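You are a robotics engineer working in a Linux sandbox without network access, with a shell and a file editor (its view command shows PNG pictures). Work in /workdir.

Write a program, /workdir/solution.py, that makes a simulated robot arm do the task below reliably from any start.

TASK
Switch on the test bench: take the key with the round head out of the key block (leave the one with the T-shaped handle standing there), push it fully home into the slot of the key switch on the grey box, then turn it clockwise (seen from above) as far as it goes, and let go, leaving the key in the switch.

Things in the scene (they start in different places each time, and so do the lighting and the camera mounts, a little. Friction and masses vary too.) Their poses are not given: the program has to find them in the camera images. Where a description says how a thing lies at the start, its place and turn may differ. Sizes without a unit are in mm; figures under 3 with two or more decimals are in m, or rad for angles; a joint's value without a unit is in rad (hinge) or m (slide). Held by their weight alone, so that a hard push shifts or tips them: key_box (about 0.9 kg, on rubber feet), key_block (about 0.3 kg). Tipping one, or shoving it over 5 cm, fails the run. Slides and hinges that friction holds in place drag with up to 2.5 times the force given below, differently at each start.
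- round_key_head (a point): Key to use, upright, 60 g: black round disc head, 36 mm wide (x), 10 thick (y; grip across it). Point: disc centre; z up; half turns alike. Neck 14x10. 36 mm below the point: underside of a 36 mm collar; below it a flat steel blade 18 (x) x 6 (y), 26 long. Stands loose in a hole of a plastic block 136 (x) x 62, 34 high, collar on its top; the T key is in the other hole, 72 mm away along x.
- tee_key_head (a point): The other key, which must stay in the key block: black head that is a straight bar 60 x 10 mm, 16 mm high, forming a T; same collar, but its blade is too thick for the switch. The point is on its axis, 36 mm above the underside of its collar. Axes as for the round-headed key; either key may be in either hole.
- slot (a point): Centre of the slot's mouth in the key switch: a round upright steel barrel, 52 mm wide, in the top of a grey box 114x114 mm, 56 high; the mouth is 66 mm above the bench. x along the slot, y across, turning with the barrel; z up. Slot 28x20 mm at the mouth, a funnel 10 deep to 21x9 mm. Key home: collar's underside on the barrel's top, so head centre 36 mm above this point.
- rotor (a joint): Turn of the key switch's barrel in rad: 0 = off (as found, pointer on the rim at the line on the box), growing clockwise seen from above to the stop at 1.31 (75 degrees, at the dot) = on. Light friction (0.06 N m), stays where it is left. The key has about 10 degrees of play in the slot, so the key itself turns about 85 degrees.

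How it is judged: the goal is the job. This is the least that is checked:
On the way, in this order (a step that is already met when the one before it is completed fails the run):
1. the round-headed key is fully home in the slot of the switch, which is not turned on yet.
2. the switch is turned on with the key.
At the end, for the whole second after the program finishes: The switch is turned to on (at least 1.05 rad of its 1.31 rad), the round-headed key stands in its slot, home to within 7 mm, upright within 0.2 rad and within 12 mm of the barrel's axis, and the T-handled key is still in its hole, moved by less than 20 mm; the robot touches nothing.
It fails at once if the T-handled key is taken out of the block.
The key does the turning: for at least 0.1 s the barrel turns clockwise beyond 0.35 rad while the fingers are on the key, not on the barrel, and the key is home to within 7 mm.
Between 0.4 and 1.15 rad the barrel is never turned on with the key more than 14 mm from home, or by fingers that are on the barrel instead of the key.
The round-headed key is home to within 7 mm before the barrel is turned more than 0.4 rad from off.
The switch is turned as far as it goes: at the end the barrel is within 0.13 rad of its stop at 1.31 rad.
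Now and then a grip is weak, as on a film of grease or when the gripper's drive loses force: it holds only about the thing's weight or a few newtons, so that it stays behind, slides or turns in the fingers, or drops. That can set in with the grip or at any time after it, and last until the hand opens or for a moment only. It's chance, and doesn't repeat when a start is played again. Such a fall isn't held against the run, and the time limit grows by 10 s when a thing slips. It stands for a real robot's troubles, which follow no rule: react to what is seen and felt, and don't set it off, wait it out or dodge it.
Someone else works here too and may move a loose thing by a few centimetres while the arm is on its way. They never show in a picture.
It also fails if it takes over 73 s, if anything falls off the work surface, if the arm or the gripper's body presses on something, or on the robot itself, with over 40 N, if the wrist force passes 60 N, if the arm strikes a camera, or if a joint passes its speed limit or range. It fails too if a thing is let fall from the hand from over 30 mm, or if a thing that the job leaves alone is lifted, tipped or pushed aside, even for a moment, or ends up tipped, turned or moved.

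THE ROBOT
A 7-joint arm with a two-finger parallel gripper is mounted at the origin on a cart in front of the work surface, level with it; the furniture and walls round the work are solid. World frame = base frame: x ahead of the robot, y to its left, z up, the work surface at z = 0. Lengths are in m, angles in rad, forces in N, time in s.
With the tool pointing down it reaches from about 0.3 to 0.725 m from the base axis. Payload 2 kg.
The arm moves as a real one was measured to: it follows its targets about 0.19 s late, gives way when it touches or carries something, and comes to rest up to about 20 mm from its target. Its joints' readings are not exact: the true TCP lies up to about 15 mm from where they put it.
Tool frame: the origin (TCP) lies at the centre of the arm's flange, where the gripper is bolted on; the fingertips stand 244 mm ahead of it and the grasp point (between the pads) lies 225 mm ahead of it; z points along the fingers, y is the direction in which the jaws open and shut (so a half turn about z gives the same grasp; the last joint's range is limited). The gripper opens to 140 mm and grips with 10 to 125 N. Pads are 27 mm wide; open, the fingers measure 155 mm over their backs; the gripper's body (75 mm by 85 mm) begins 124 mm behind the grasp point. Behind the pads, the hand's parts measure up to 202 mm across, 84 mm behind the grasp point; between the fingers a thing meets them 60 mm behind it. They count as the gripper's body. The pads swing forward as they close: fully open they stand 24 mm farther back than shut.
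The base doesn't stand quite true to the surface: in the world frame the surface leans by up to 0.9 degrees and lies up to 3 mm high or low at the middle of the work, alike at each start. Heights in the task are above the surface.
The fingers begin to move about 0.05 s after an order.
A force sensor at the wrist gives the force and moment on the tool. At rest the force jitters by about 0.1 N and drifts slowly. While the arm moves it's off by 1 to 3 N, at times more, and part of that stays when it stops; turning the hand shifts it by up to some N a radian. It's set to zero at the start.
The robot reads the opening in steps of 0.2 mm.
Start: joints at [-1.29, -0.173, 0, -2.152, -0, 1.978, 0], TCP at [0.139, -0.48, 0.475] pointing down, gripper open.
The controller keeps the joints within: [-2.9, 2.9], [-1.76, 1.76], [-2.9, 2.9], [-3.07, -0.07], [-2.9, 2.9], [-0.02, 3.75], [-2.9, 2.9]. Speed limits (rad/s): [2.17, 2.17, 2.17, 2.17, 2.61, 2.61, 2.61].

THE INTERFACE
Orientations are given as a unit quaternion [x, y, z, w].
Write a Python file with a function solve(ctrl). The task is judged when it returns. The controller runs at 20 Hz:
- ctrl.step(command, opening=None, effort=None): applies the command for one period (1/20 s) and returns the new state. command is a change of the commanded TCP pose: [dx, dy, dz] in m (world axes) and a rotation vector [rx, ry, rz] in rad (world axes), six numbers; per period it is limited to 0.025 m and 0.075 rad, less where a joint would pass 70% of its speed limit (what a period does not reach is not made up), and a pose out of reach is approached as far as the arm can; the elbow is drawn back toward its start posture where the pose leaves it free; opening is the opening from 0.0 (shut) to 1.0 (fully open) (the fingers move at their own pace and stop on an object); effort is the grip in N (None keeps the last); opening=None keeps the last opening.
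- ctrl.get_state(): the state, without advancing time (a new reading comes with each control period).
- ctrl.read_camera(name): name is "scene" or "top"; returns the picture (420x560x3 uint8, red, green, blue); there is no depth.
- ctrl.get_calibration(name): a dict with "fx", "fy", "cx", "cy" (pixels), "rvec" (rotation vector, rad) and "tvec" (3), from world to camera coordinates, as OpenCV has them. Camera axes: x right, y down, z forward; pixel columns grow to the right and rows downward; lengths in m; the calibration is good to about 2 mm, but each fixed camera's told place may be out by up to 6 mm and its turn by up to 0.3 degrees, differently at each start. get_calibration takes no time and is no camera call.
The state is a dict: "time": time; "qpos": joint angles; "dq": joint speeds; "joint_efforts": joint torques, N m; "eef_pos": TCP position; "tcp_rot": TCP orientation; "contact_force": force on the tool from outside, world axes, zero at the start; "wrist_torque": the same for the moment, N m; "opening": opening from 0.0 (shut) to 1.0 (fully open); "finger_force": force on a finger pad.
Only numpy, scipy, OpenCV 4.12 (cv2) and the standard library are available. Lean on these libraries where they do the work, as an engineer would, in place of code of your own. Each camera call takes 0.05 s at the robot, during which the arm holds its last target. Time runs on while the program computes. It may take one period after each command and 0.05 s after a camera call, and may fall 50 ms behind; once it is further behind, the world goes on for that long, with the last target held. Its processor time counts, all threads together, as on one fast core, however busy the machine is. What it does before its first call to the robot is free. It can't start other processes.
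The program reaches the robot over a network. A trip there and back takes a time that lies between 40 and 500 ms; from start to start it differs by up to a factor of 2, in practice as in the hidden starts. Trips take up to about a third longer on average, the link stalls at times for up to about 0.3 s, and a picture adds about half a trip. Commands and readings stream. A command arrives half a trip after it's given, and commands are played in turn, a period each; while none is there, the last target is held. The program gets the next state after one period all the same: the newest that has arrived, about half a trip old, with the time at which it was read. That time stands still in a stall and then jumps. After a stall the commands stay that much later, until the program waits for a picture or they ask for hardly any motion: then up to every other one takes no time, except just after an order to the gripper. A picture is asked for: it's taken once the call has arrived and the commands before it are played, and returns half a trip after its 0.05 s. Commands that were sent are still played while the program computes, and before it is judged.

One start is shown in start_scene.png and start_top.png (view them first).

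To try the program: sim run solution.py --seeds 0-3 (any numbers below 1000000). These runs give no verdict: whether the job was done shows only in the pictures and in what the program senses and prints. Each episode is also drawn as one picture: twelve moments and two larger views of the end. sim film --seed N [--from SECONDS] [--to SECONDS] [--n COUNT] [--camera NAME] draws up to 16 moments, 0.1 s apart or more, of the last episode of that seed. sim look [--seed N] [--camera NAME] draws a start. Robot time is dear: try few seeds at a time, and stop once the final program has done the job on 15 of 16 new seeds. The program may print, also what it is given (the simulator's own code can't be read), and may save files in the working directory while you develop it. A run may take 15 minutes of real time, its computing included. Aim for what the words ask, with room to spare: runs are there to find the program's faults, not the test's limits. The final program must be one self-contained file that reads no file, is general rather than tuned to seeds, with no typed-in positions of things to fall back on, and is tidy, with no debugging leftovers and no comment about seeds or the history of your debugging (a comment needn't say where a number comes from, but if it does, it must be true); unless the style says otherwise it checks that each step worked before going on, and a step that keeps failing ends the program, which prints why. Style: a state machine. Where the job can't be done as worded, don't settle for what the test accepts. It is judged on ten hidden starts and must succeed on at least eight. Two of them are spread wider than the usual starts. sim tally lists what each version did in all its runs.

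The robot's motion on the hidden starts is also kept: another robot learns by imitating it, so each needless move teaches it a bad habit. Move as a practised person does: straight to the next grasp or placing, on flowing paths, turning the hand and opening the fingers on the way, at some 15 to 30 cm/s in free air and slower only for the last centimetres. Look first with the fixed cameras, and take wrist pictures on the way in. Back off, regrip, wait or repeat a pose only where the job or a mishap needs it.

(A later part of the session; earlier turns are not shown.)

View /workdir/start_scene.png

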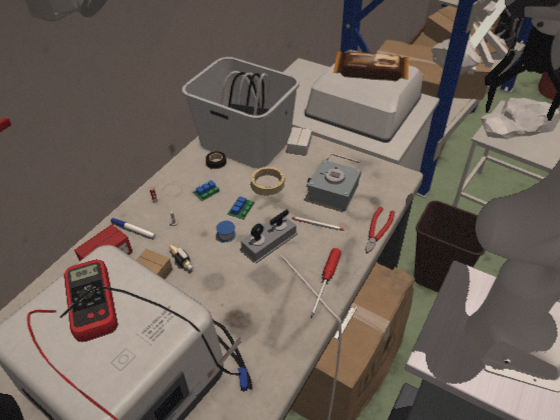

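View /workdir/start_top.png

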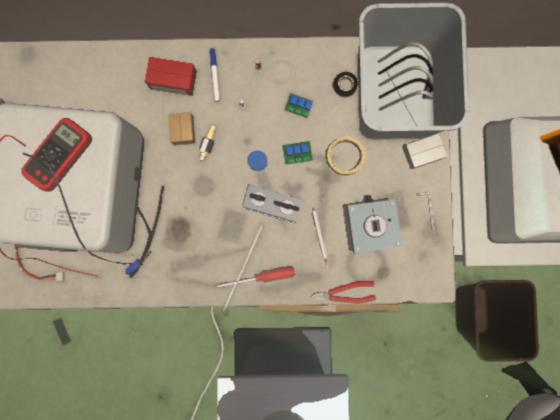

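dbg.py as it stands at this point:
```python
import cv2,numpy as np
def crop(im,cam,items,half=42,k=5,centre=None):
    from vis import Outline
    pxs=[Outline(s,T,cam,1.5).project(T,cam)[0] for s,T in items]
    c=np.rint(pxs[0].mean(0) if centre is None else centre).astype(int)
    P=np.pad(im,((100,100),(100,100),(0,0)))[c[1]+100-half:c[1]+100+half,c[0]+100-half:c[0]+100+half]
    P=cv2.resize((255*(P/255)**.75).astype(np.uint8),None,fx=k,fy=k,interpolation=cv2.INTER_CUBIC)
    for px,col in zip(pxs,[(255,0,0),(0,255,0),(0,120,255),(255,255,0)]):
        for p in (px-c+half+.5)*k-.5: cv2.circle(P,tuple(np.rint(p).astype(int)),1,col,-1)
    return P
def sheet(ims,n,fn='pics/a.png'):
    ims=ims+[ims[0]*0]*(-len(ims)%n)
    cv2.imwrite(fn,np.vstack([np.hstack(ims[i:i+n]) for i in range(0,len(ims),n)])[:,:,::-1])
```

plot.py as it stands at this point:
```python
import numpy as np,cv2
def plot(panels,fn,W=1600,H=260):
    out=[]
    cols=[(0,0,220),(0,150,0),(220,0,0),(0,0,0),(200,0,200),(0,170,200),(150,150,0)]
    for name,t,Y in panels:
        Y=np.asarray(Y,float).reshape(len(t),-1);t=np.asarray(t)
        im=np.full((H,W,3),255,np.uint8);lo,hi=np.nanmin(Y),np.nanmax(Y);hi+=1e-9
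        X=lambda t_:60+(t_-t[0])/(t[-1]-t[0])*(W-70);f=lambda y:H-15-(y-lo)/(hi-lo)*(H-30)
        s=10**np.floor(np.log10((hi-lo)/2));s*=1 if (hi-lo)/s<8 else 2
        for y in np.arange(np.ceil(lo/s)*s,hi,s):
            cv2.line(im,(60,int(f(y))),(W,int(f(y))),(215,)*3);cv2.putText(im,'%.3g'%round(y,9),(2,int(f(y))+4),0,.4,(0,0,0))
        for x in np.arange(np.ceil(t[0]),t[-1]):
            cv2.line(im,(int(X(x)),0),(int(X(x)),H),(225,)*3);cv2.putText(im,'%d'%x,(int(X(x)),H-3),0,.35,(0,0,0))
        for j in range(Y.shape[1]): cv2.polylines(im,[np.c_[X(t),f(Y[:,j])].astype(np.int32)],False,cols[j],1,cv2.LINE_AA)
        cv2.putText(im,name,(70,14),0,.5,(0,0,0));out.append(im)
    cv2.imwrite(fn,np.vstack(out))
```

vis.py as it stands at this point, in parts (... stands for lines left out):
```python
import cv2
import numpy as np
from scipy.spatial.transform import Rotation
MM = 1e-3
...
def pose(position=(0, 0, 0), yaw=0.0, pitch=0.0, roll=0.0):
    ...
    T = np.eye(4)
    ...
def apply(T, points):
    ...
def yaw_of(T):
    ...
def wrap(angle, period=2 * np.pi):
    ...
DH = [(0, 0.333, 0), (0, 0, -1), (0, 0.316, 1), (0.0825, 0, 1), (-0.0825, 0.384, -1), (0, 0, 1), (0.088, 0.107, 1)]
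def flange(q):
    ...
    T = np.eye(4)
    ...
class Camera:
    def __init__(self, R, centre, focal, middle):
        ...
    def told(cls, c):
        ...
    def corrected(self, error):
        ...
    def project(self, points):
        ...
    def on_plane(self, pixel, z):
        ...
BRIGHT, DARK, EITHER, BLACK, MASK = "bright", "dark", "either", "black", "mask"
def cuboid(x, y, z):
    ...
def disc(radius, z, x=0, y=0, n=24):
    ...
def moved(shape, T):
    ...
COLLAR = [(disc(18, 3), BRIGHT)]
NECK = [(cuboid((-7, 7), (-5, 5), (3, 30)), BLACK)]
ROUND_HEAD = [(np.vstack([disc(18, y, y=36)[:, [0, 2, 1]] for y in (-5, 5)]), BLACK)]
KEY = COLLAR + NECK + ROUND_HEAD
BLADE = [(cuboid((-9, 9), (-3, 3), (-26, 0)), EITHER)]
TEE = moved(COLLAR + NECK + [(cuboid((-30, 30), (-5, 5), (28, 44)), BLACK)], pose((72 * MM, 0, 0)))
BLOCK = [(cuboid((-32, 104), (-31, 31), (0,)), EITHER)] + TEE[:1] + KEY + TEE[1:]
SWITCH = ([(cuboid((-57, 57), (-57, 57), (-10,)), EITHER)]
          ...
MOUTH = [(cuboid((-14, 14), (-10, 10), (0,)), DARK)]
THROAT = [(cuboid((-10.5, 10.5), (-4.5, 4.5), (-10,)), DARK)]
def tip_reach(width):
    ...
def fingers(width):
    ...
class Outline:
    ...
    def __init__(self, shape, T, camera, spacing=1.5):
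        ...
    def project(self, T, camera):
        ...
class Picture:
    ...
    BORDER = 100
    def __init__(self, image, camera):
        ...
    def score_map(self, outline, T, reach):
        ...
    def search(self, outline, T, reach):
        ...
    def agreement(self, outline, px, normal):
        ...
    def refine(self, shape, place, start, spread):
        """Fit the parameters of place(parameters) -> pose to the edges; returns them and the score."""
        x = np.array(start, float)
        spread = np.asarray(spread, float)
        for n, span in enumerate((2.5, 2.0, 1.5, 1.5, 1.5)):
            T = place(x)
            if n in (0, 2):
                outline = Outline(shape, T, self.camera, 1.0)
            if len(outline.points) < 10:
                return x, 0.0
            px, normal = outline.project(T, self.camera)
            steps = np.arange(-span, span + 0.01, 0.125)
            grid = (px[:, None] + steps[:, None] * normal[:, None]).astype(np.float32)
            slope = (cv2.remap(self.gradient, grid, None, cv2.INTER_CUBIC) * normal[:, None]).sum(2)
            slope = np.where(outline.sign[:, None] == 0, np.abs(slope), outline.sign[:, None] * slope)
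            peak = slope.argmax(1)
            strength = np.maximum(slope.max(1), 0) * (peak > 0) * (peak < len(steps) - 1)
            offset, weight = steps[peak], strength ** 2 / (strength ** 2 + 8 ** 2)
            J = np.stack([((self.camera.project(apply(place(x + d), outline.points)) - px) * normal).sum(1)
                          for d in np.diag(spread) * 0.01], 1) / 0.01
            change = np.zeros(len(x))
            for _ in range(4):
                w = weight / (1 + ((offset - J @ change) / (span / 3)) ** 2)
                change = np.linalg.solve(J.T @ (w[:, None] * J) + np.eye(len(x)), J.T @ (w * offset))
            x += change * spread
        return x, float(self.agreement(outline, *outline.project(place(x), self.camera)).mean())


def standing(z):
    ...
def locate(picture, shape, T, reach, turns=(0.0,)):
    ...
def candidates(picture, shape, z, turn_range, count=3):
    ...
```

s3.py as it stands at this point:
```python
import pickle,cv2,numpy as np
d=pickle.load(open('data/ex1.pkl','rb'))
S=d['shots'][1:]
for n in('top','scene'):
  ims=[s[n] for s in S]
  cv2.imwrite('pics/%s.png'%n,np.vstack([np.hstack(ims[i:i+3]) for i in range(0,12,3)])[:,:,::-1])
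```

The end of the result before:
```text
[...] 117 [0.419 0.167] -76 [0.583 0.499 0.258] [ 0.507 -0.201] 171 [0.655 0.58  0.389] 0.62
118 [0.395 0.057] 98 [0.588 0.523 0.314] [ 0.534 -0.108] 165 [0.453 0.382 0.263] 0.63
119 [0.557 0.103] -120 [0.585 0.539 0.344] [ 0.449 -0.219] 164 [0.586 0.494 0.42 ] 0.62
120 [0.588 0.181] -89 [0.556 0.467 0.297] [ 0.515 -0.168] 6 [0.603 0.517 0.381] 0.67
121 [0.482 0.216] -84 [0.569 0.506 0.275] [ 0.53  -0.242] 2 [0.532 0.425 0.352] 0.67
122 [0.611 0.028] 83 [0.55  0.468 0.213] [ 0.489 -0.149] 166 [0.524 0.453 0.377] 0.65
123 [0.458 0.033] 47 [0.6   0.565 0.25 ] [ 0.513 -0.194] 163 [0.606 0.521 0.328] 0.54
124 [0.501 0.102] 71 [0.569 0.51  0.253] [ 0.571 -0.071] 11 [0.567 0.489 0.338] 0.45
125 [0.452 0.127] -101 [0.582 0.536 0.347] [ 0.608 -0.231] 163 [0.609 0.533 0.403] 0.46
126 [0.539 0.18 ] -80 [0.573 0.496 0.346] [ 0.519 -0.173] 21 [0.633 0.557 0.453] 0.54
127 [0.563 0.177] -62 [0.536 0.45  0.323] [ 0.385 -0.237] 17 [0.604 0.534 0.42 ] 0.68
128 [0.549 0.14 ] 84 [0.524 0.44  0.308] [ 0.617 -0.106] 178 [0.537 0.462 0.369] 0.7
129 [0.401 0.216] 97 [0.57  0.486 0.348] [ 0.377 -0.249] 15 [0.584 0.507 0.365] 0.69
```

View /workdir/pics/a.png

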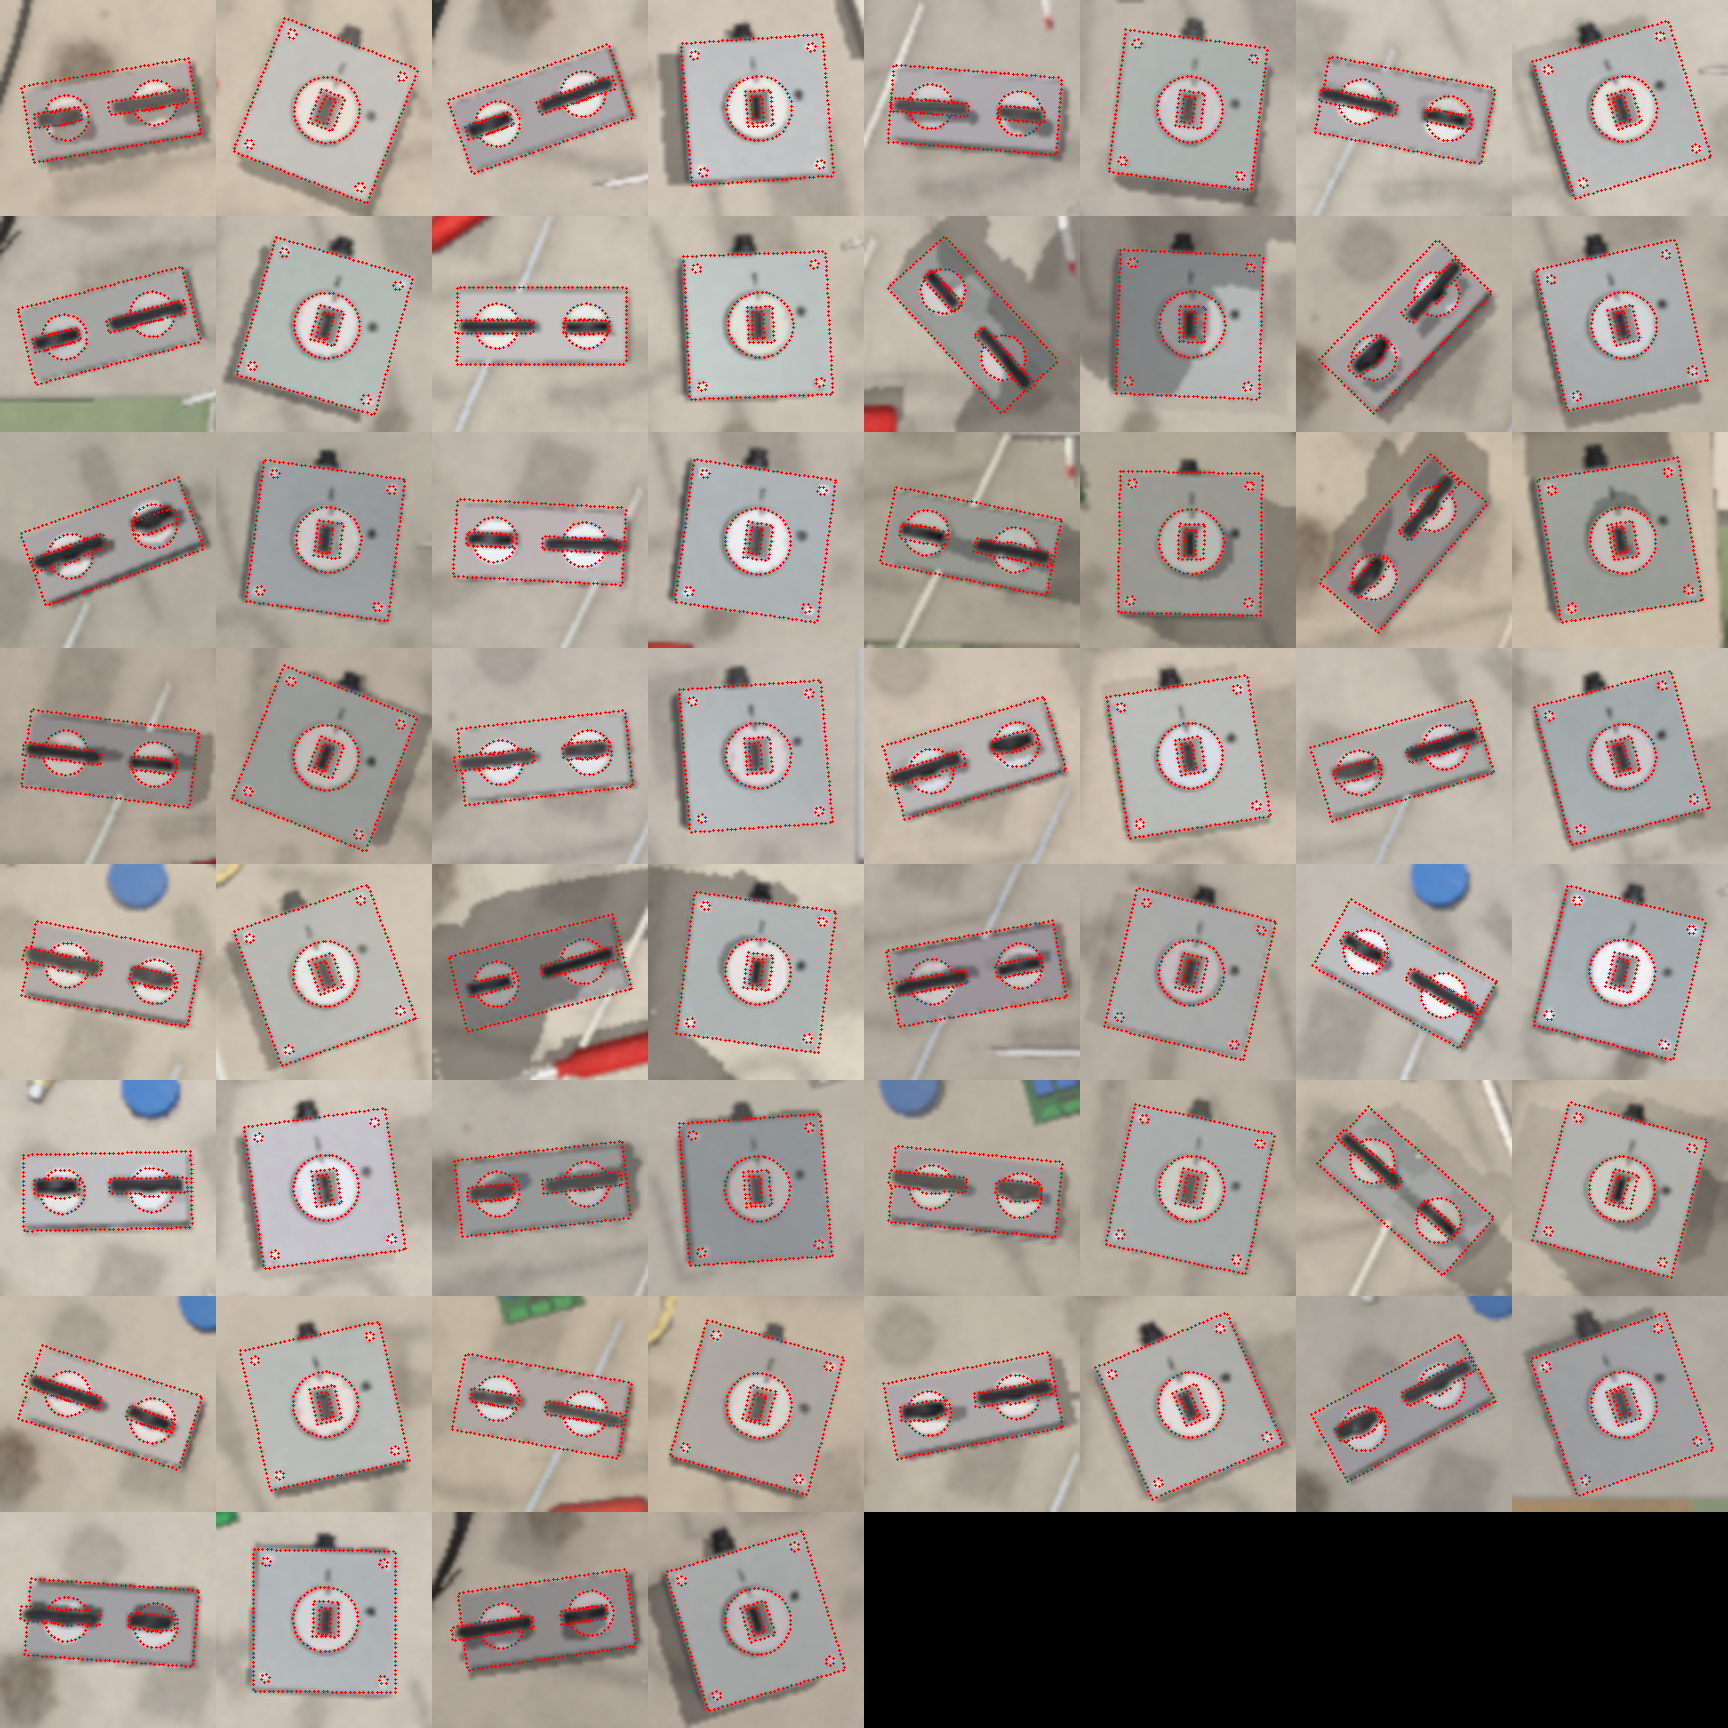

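```bash
cd /workdir; python3 - <<'E'
s=open('vis.py').read()
s=s.replace("offset, weight = steps[peak], strength ** 2 / (strength ** 2 + 8 ** 2)","offset = steps[peak]\n            weight = np.where(outline.sign == 0, 0.15, 1) * strength ** 2 / (strength ** 2 + 8 ** 2)")
s+='''

def shifted(picture, shape, T, reach):
    """Find a shape by sliding it across the line of sight; returns the pose that matches and the score."""
    camera = picture.camera
    score, shift = picture.search(Outline(shape, T, camera), T, reach)
    depth = camera.R[2] @ (np.vstack([apply(T, corners) for corners, shade in shape if shade != MASK]).mean(0) - camera.centre)

    def place(x):
        return pose(x @ camera.R[:2]) @ T

    x, score = picture.refine(shape, place, shift * depth / camera.focal, (0.01, 0.01))
    return place(x), score
'''
open('vis.py','w').write(s)
E
cat > t3.py <<'E'
import pickle,glob,time
from vis import *
from dbg import *
np.set_printoptions(precision=2,suppress=True)
d=pickle.load(open('data/ex1.pkl','rb'));C={n:Camera.told(d['cal'][n]) for n in d['cal']}
ims=[];caps=[]
for s in d['shots'][1:]:
    q=s['s']['qpos'];T=flange(q);sh=fingers(s['s']['opening']*.14);p=Picture(s['scene'],C['scene'])
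    T2,sc=shifted(p,sh,T,10);o=[C['scene'].R@(T2-T)[:3,3]*1e3,round(sc,2)]
    ims.append(crop(p.image,p.camera,[(sh,T2)],30,7))
    T=flange(np.r_[q[:6],0]);cap=moved([(disc(32,0),DARK)],pose((0,0,-.19),pitch=.25))
    for n in C:
        p=Picture(s[n],C[n]);T2,sc=shifted(p,cap,T,12);o+=[C[n].R@(T2-T)[:3,3]*1e3,round(sc,2)]
        if len(ims) in(1,4,7,12): caps.append(crop(p.image,p.camera,[(cap,T2)],30,7))
    print(*o)
sheet(ims+caps,5)
E
python3 t3.py
```

View /workdir/pics/a.png

```text
[ 0.72 11.47 -0.  ] 0.85 [-2.51  5.66  0.  ] 0.87 [-15.26  14.7   -0.  ] 0.4
[ 0.74 11.98 -0.  ] 0.85 [-2.86  5.56 -0.  ] 0.87 [-11.74  13.9    0.  ] 0.3
[ 0.73 12.27 -0.  ] 0.88 [-3.22  5.56  0.  ] 0.87 [-10.25  13.28   0.  ] 0.29
[ 1.33 12.2  -0.  ] 0.89 [-3.52  6.06  0.  ] 0.88 [-18.24  15.65   0.  ] 0.35
[ 0.1  13.88  0.  ] 0.85 [-3.25  4.84 -0.  ] 0.85 [-18.67  16.1    0.  ] 0.14
[ 0.67 13.02 -0.  ] 0.9 [-3.46  5.07 -0.  ] 0.86 [-2.58  9.29  0.  ] 0.24
[-6.44 13.58  0.  ] 0.84 [-11.61   1.72  -0.  ] 0.8 [-27.03  11.77   0.  ] 0.26
[-5.05 12.9   0.  ] 0.85 [-11.58   2.02   0.  ] 0.79 [-27.49  11.78  -0.  ] 0.25
[-4.87 12.09  0.  ] 0.88 [-11.53   2.11  -0.  ] 0.8 [-27.06  11.79   0.  ] 0.25
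[-5.03 12.36  0.  ] 0.88 [-11.49   2.13  -0.  ] 0.8 [-27.14  11.85   0.  ] 0.25
[-2.75 12.97 -0.  ] 0.84 [-8.3   2.69  0.  ] 0.83 [-24.79  13.04  -0.  ] 0.28
[-3.28 13.56  0.  ] 0.8 [-8.74  2.52  0.  ] 0.8 [-25.99  13.06  -0.  ] 0.28
```

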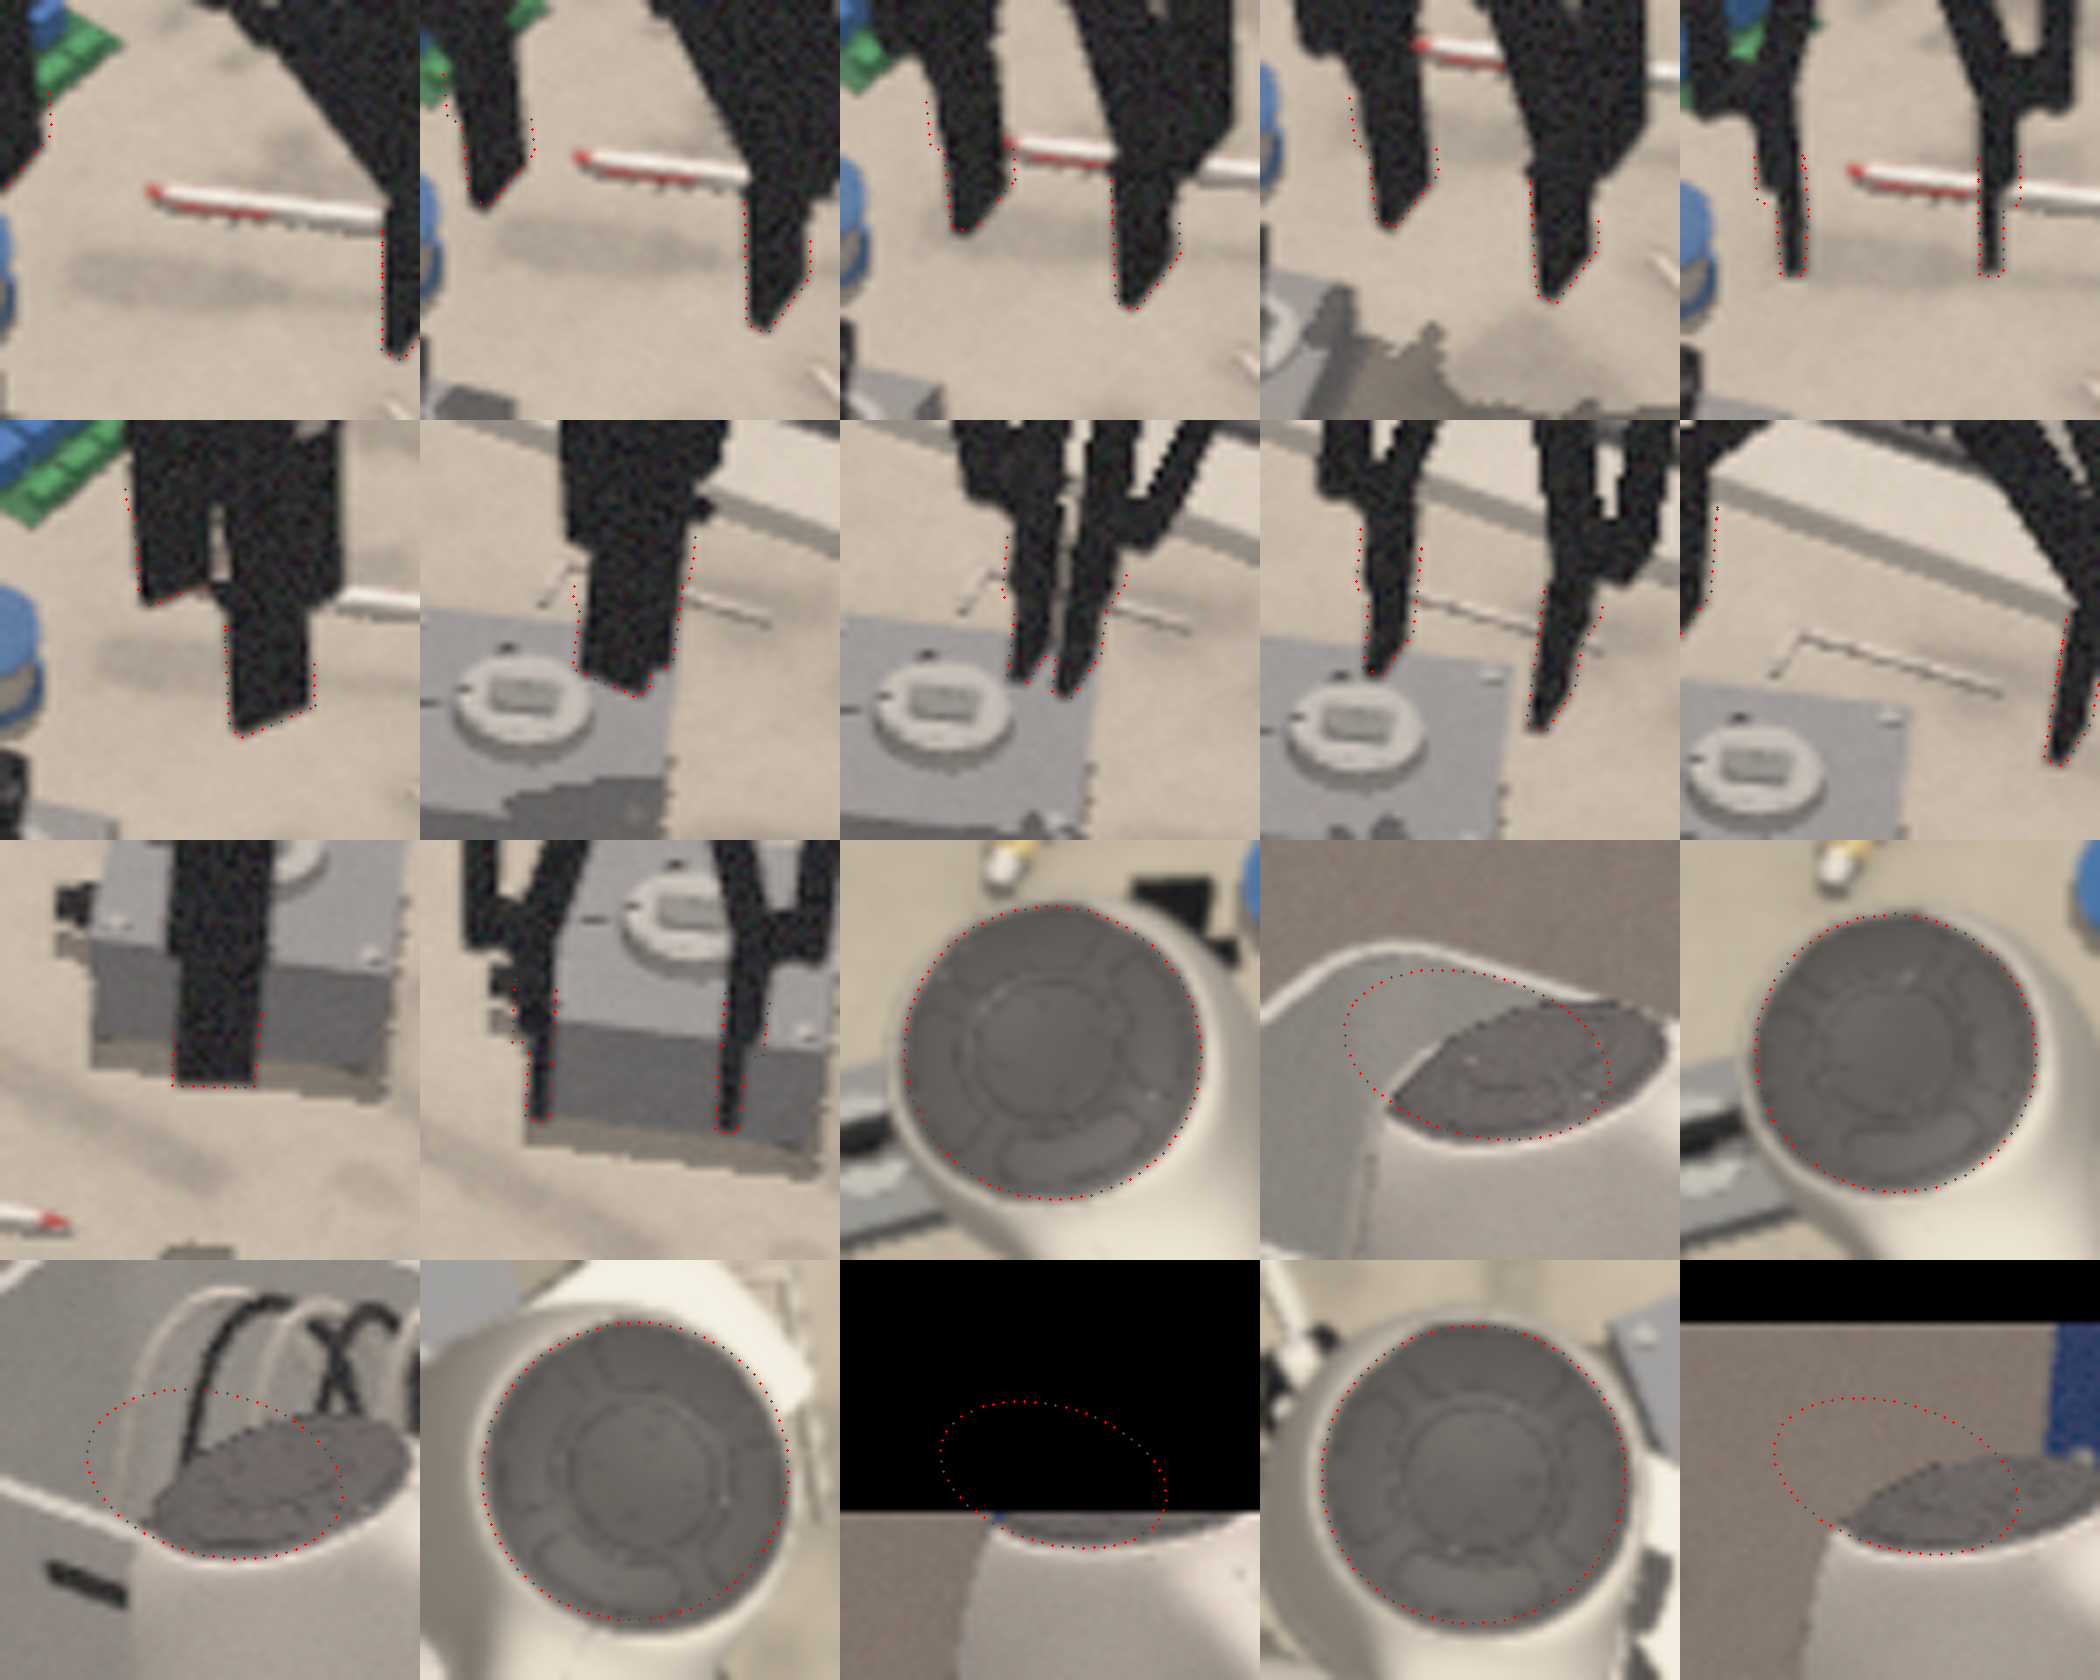

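```bash
cd /workdir; cat > t4.py <<'E'
import pickle
from vis import *
from dbg import *
from plot import plot
np.set_printoptions(precision=3,suppress=True)
d=pickle.load(open('data/ex1.pkl','rb'));C={n:Camera.told(d['cal'][n]) for n in d['cal']}
S=[d['shots'][i] for i in(1,4,6,11,12)];P=[(Picture(s[n],C[n]),flange(np.r_[s['s']['qpos'][:6],0])) for s in S for n in C]
for r in(31,31.5,32,32.5):
  print(r,[np.round(np.mean(np.reshape([shifted(p,moved([(disc(r,0),DARK)],pose((0,0,-.183),pitch=a)),T,14)[1] for p,T in P],(-1,2)),0),2) for a in(-.2,-.25,-.3,-.35,-.4)])
cap=moved([(disc(32,0),DARK)],pose((0,0,-.183),pitch=-.3));ims=[]
for p,T in P:
    T2,s=shifted(p,cap,T,14);ims.append(crop(p.image,p.camera,[(cap,T2)],30,5));print(p.camera.R@(T2-T)[:3,3]*1e3)
sheet(ims,5)
L=d['log']
def diff(A,B): return np.r_[A[:3,3]-B[:3,3],Rotation.from_matrix(A[:3,:3]@B[:3,:3].T).as_rotvec()]
E=[]
for l in L:
    T=np.eye(4);T[:3,:3]=Rotation.from_quat(l['cR']).as_matrix();T[:3,3]=l['cp'];q=l['qpos'];F=flange(q)
    J=np.array([diff(flange(q+1e-5*e),F)/1e-5 for e in np.eye(7)]).T
    E.append(np.linalg.pinv(J)@diff(F,T))
E=np.clip(np.array(E),-.03,.03)*1e3;t=np.arange(len(L))*.05;dq=np.clip([l['dq'] for l in L],-.2,.2)
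plot([('e246',t,E[:,[1,3,5]]),('dq',t,dq[:,[1,3,5]]),('e1357',t,E[:,[0,2,4,6]]),('dq',t,dq[:,[0,2,4,6]]),('q',t,[l['qpos'][[0,2,4]] for l in L])],'pics/p.png',H=300)
E
python3 t4.py
```

View /workdir/pics/p.png

View /workdir/pics/a.png

```text
31 [array([0.45, 0.65]), array([0.43, 0.5 ]), array([0.44, 0.46]), array([0.46, 0.43]), array([0.49, 0.42])]
31.5 [array([0.54, 0.69]), array([0.51, 0.55]), array([0.49, 0.45]), array([0.47, 0.42]), array([0.5 , 0.41])]
32 [array([0.66, 0.72]), array([0.61, 0.59]), array([0.55, 0.46]), array([0.52, 0.42]), array([0.5, 0.4])]
32.5 [array([0.77, 0.73]), array([0.69, 0.65]), array([0.62, 0.47]), array([0.58, 0.42]), array([0.54, 0.39])]
[-2.41   7.516  0.   ]
[ 0.033 13.167 -0.   ]
[-3.569  7.888  0.   ]
[-5.454 11.66  -0.   ]
[-3.912  7.164  0.   ]
[-6.359 12.334  0.   ]
[-7.284  5.992 -0.   ]
[ 0.627 14.419 -0.   ]
[-7.437  5.982  0.   ]
[-0.054 14.619  0.   ]
```

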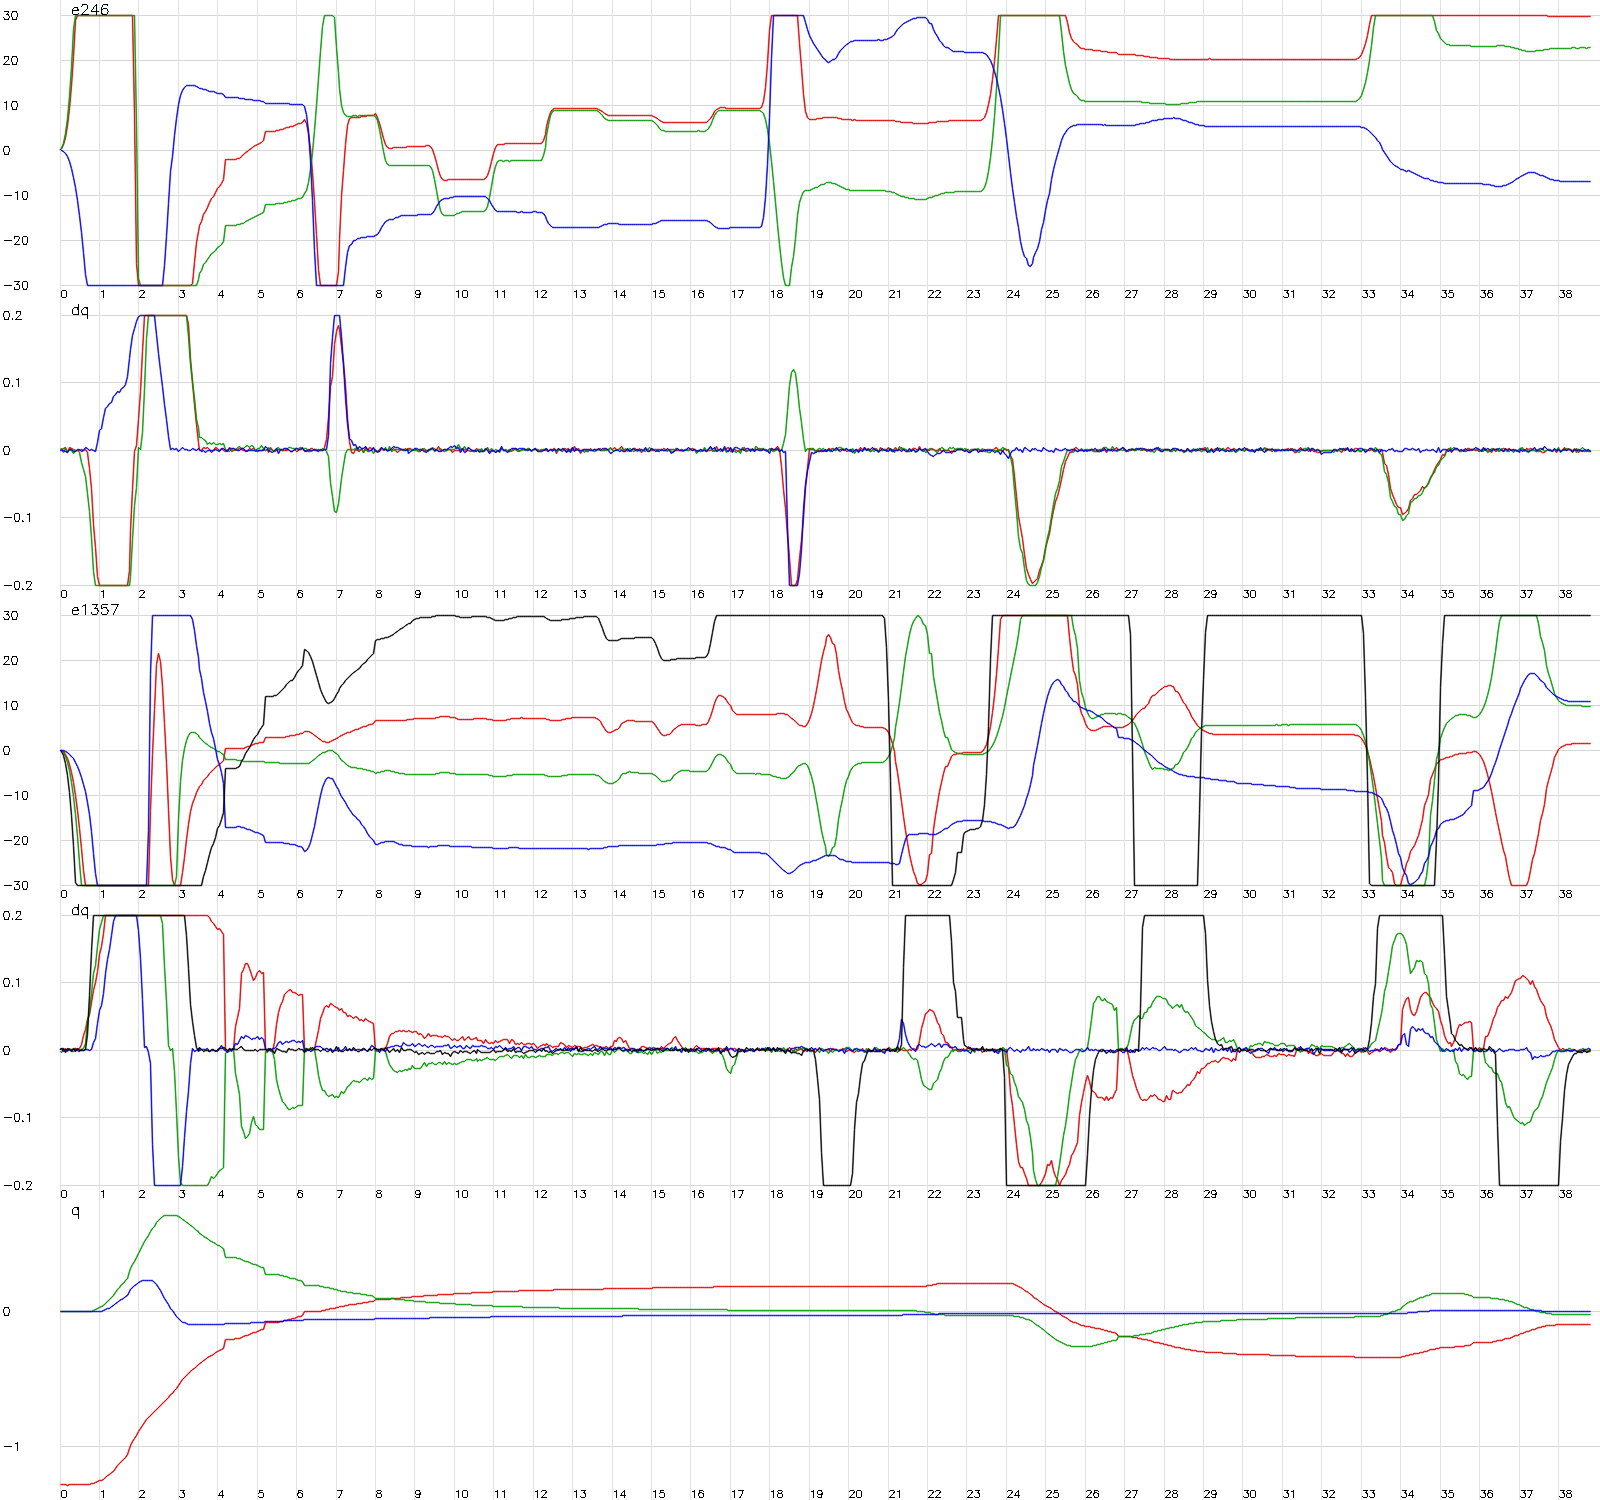

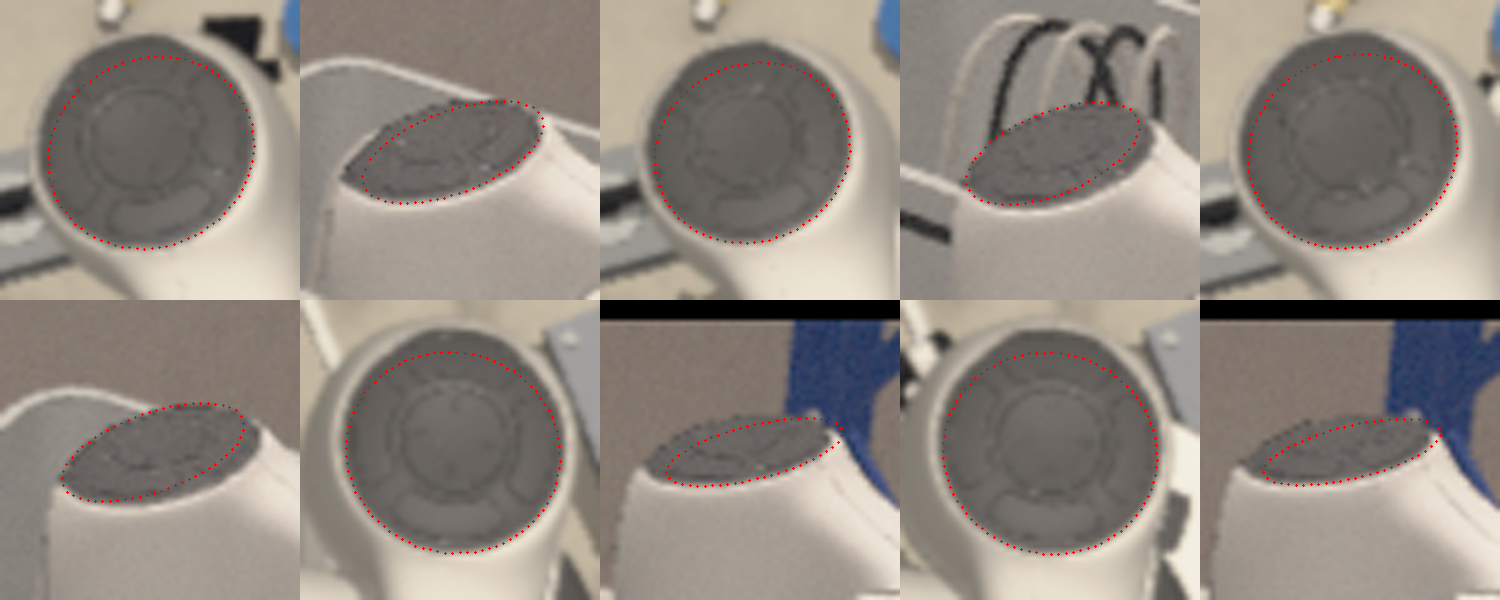

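```bash
cd /workdir; cat > t5.py <<'E'
import pickle
from vis import *
from dbg import *
from plot import plot
from scipy.optimize import minimize
np.set_printoptions(precision=3,suppress=True)
d=pickle.load(open('data/ex1.pkl','rb'));C={n:Camera.told(d['cal'][n]) for n in d['cal']}
S=[d['shots'][i] for i in(1,4,6,11,12)];P=[(Picture(s[n],C[n]),flange(np.r_[s['s']['qpos'][:6],0])) for s in S for n in C]
mk=lambda x:moved([(disc(1,0,n=32)*[x[0],x[1],1],DARK)],pose((0,0,-.183),pitch=x[2]/20))
r=minimize(lambda x:-np.mean([shifted(p,mk(x),T,14)[1] for p,T in P]),[34,33,-4],method='Nelder-Mead',options=dict(maxfev=50,initial_simplex=[[34,33,-4],[35,33,-4],[34,32,-4],[34,33,-3]]));print(r.x,r.fun)
cap=mk(r.x);ims=[]
for p,T in P:
    T2,s=shifted(p,cap,T,14);ims.append(crop(p.image,p.camera,[(cap,T2)],30,5));print(p.camera.R@(T2-T)[:3,3]*1e3,s)
sheet(ims,5)
L=d['log']
def diff(A,B): return np.r_[A[:3,3]-B[:3,3],Rotation.from_matrix(A[:3,:3]@B[:3,:3].T).as_rotvec()]
E=[]
for l in L:
    T=np.eye(4);T[:3,:3]=Rotation.from_quat(l['cR']).as_matrix();T[:3,3]=l['cp'];q=l['qpos'];F=flange(q)
    J=np.array([diff(flange(q+1e-5*e),F)/1e-5 for e in np.eye(7)]).T
    e=np.linalg.pinv(J)@diff(F,T)
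    E.append(-(np.diag([40,30,50,25,35,25,10])+J.T@np.diag([400,400,400,15,15,15])@J)@e)
E=np.clip(np.array(E),-3,3);t=np.arange(len(L))*.05;dq=np.clip([l['dq'] for l in L],-.2,.2)
je=np.array([l['joint_efforts'] for l in L])
plot([('e246',t,E[:,[1,3,5]]),('dq',t,dq[:,[1,3,5]]),('e1357',t,E[:,[0,2,4,6]]),('dq',t,dq[:,[0,2,4,6]]),('eff',t,np.clip((je-je[200])[:,[1,3,5]],-4,4))],'pics/p.png',H=300)
E
python3 t5.py
```

View /workdir/pics/p.png

View /workdir/pics/a.png

```text
[34.071 32.593 -4.131] -0.8057044988613218
[-4.133  4.569 -0.   ] 0.8882754797481524
[-3.175 12.669  0.   ] 0.7955619672744821
[-4.939  4.932 -0.   ] 0.8908923018340243
[-2.727 12.637  0.   ] 0.6744733009086372
[-5.154  4.215 -0.   ] 0.8917355242450368
[-3.423 13.485  0.   ] 0.8227076868167031
[-7.191  2.964 -0.   ] 0.8910085325644168
[-5.323 13.488  0.   ] 0.6545781278558825
[-7.402  2.969 -0.   ] 0.8906532979198444
[-5.534 13.649 -0.   ] 0.6571587694460382
```

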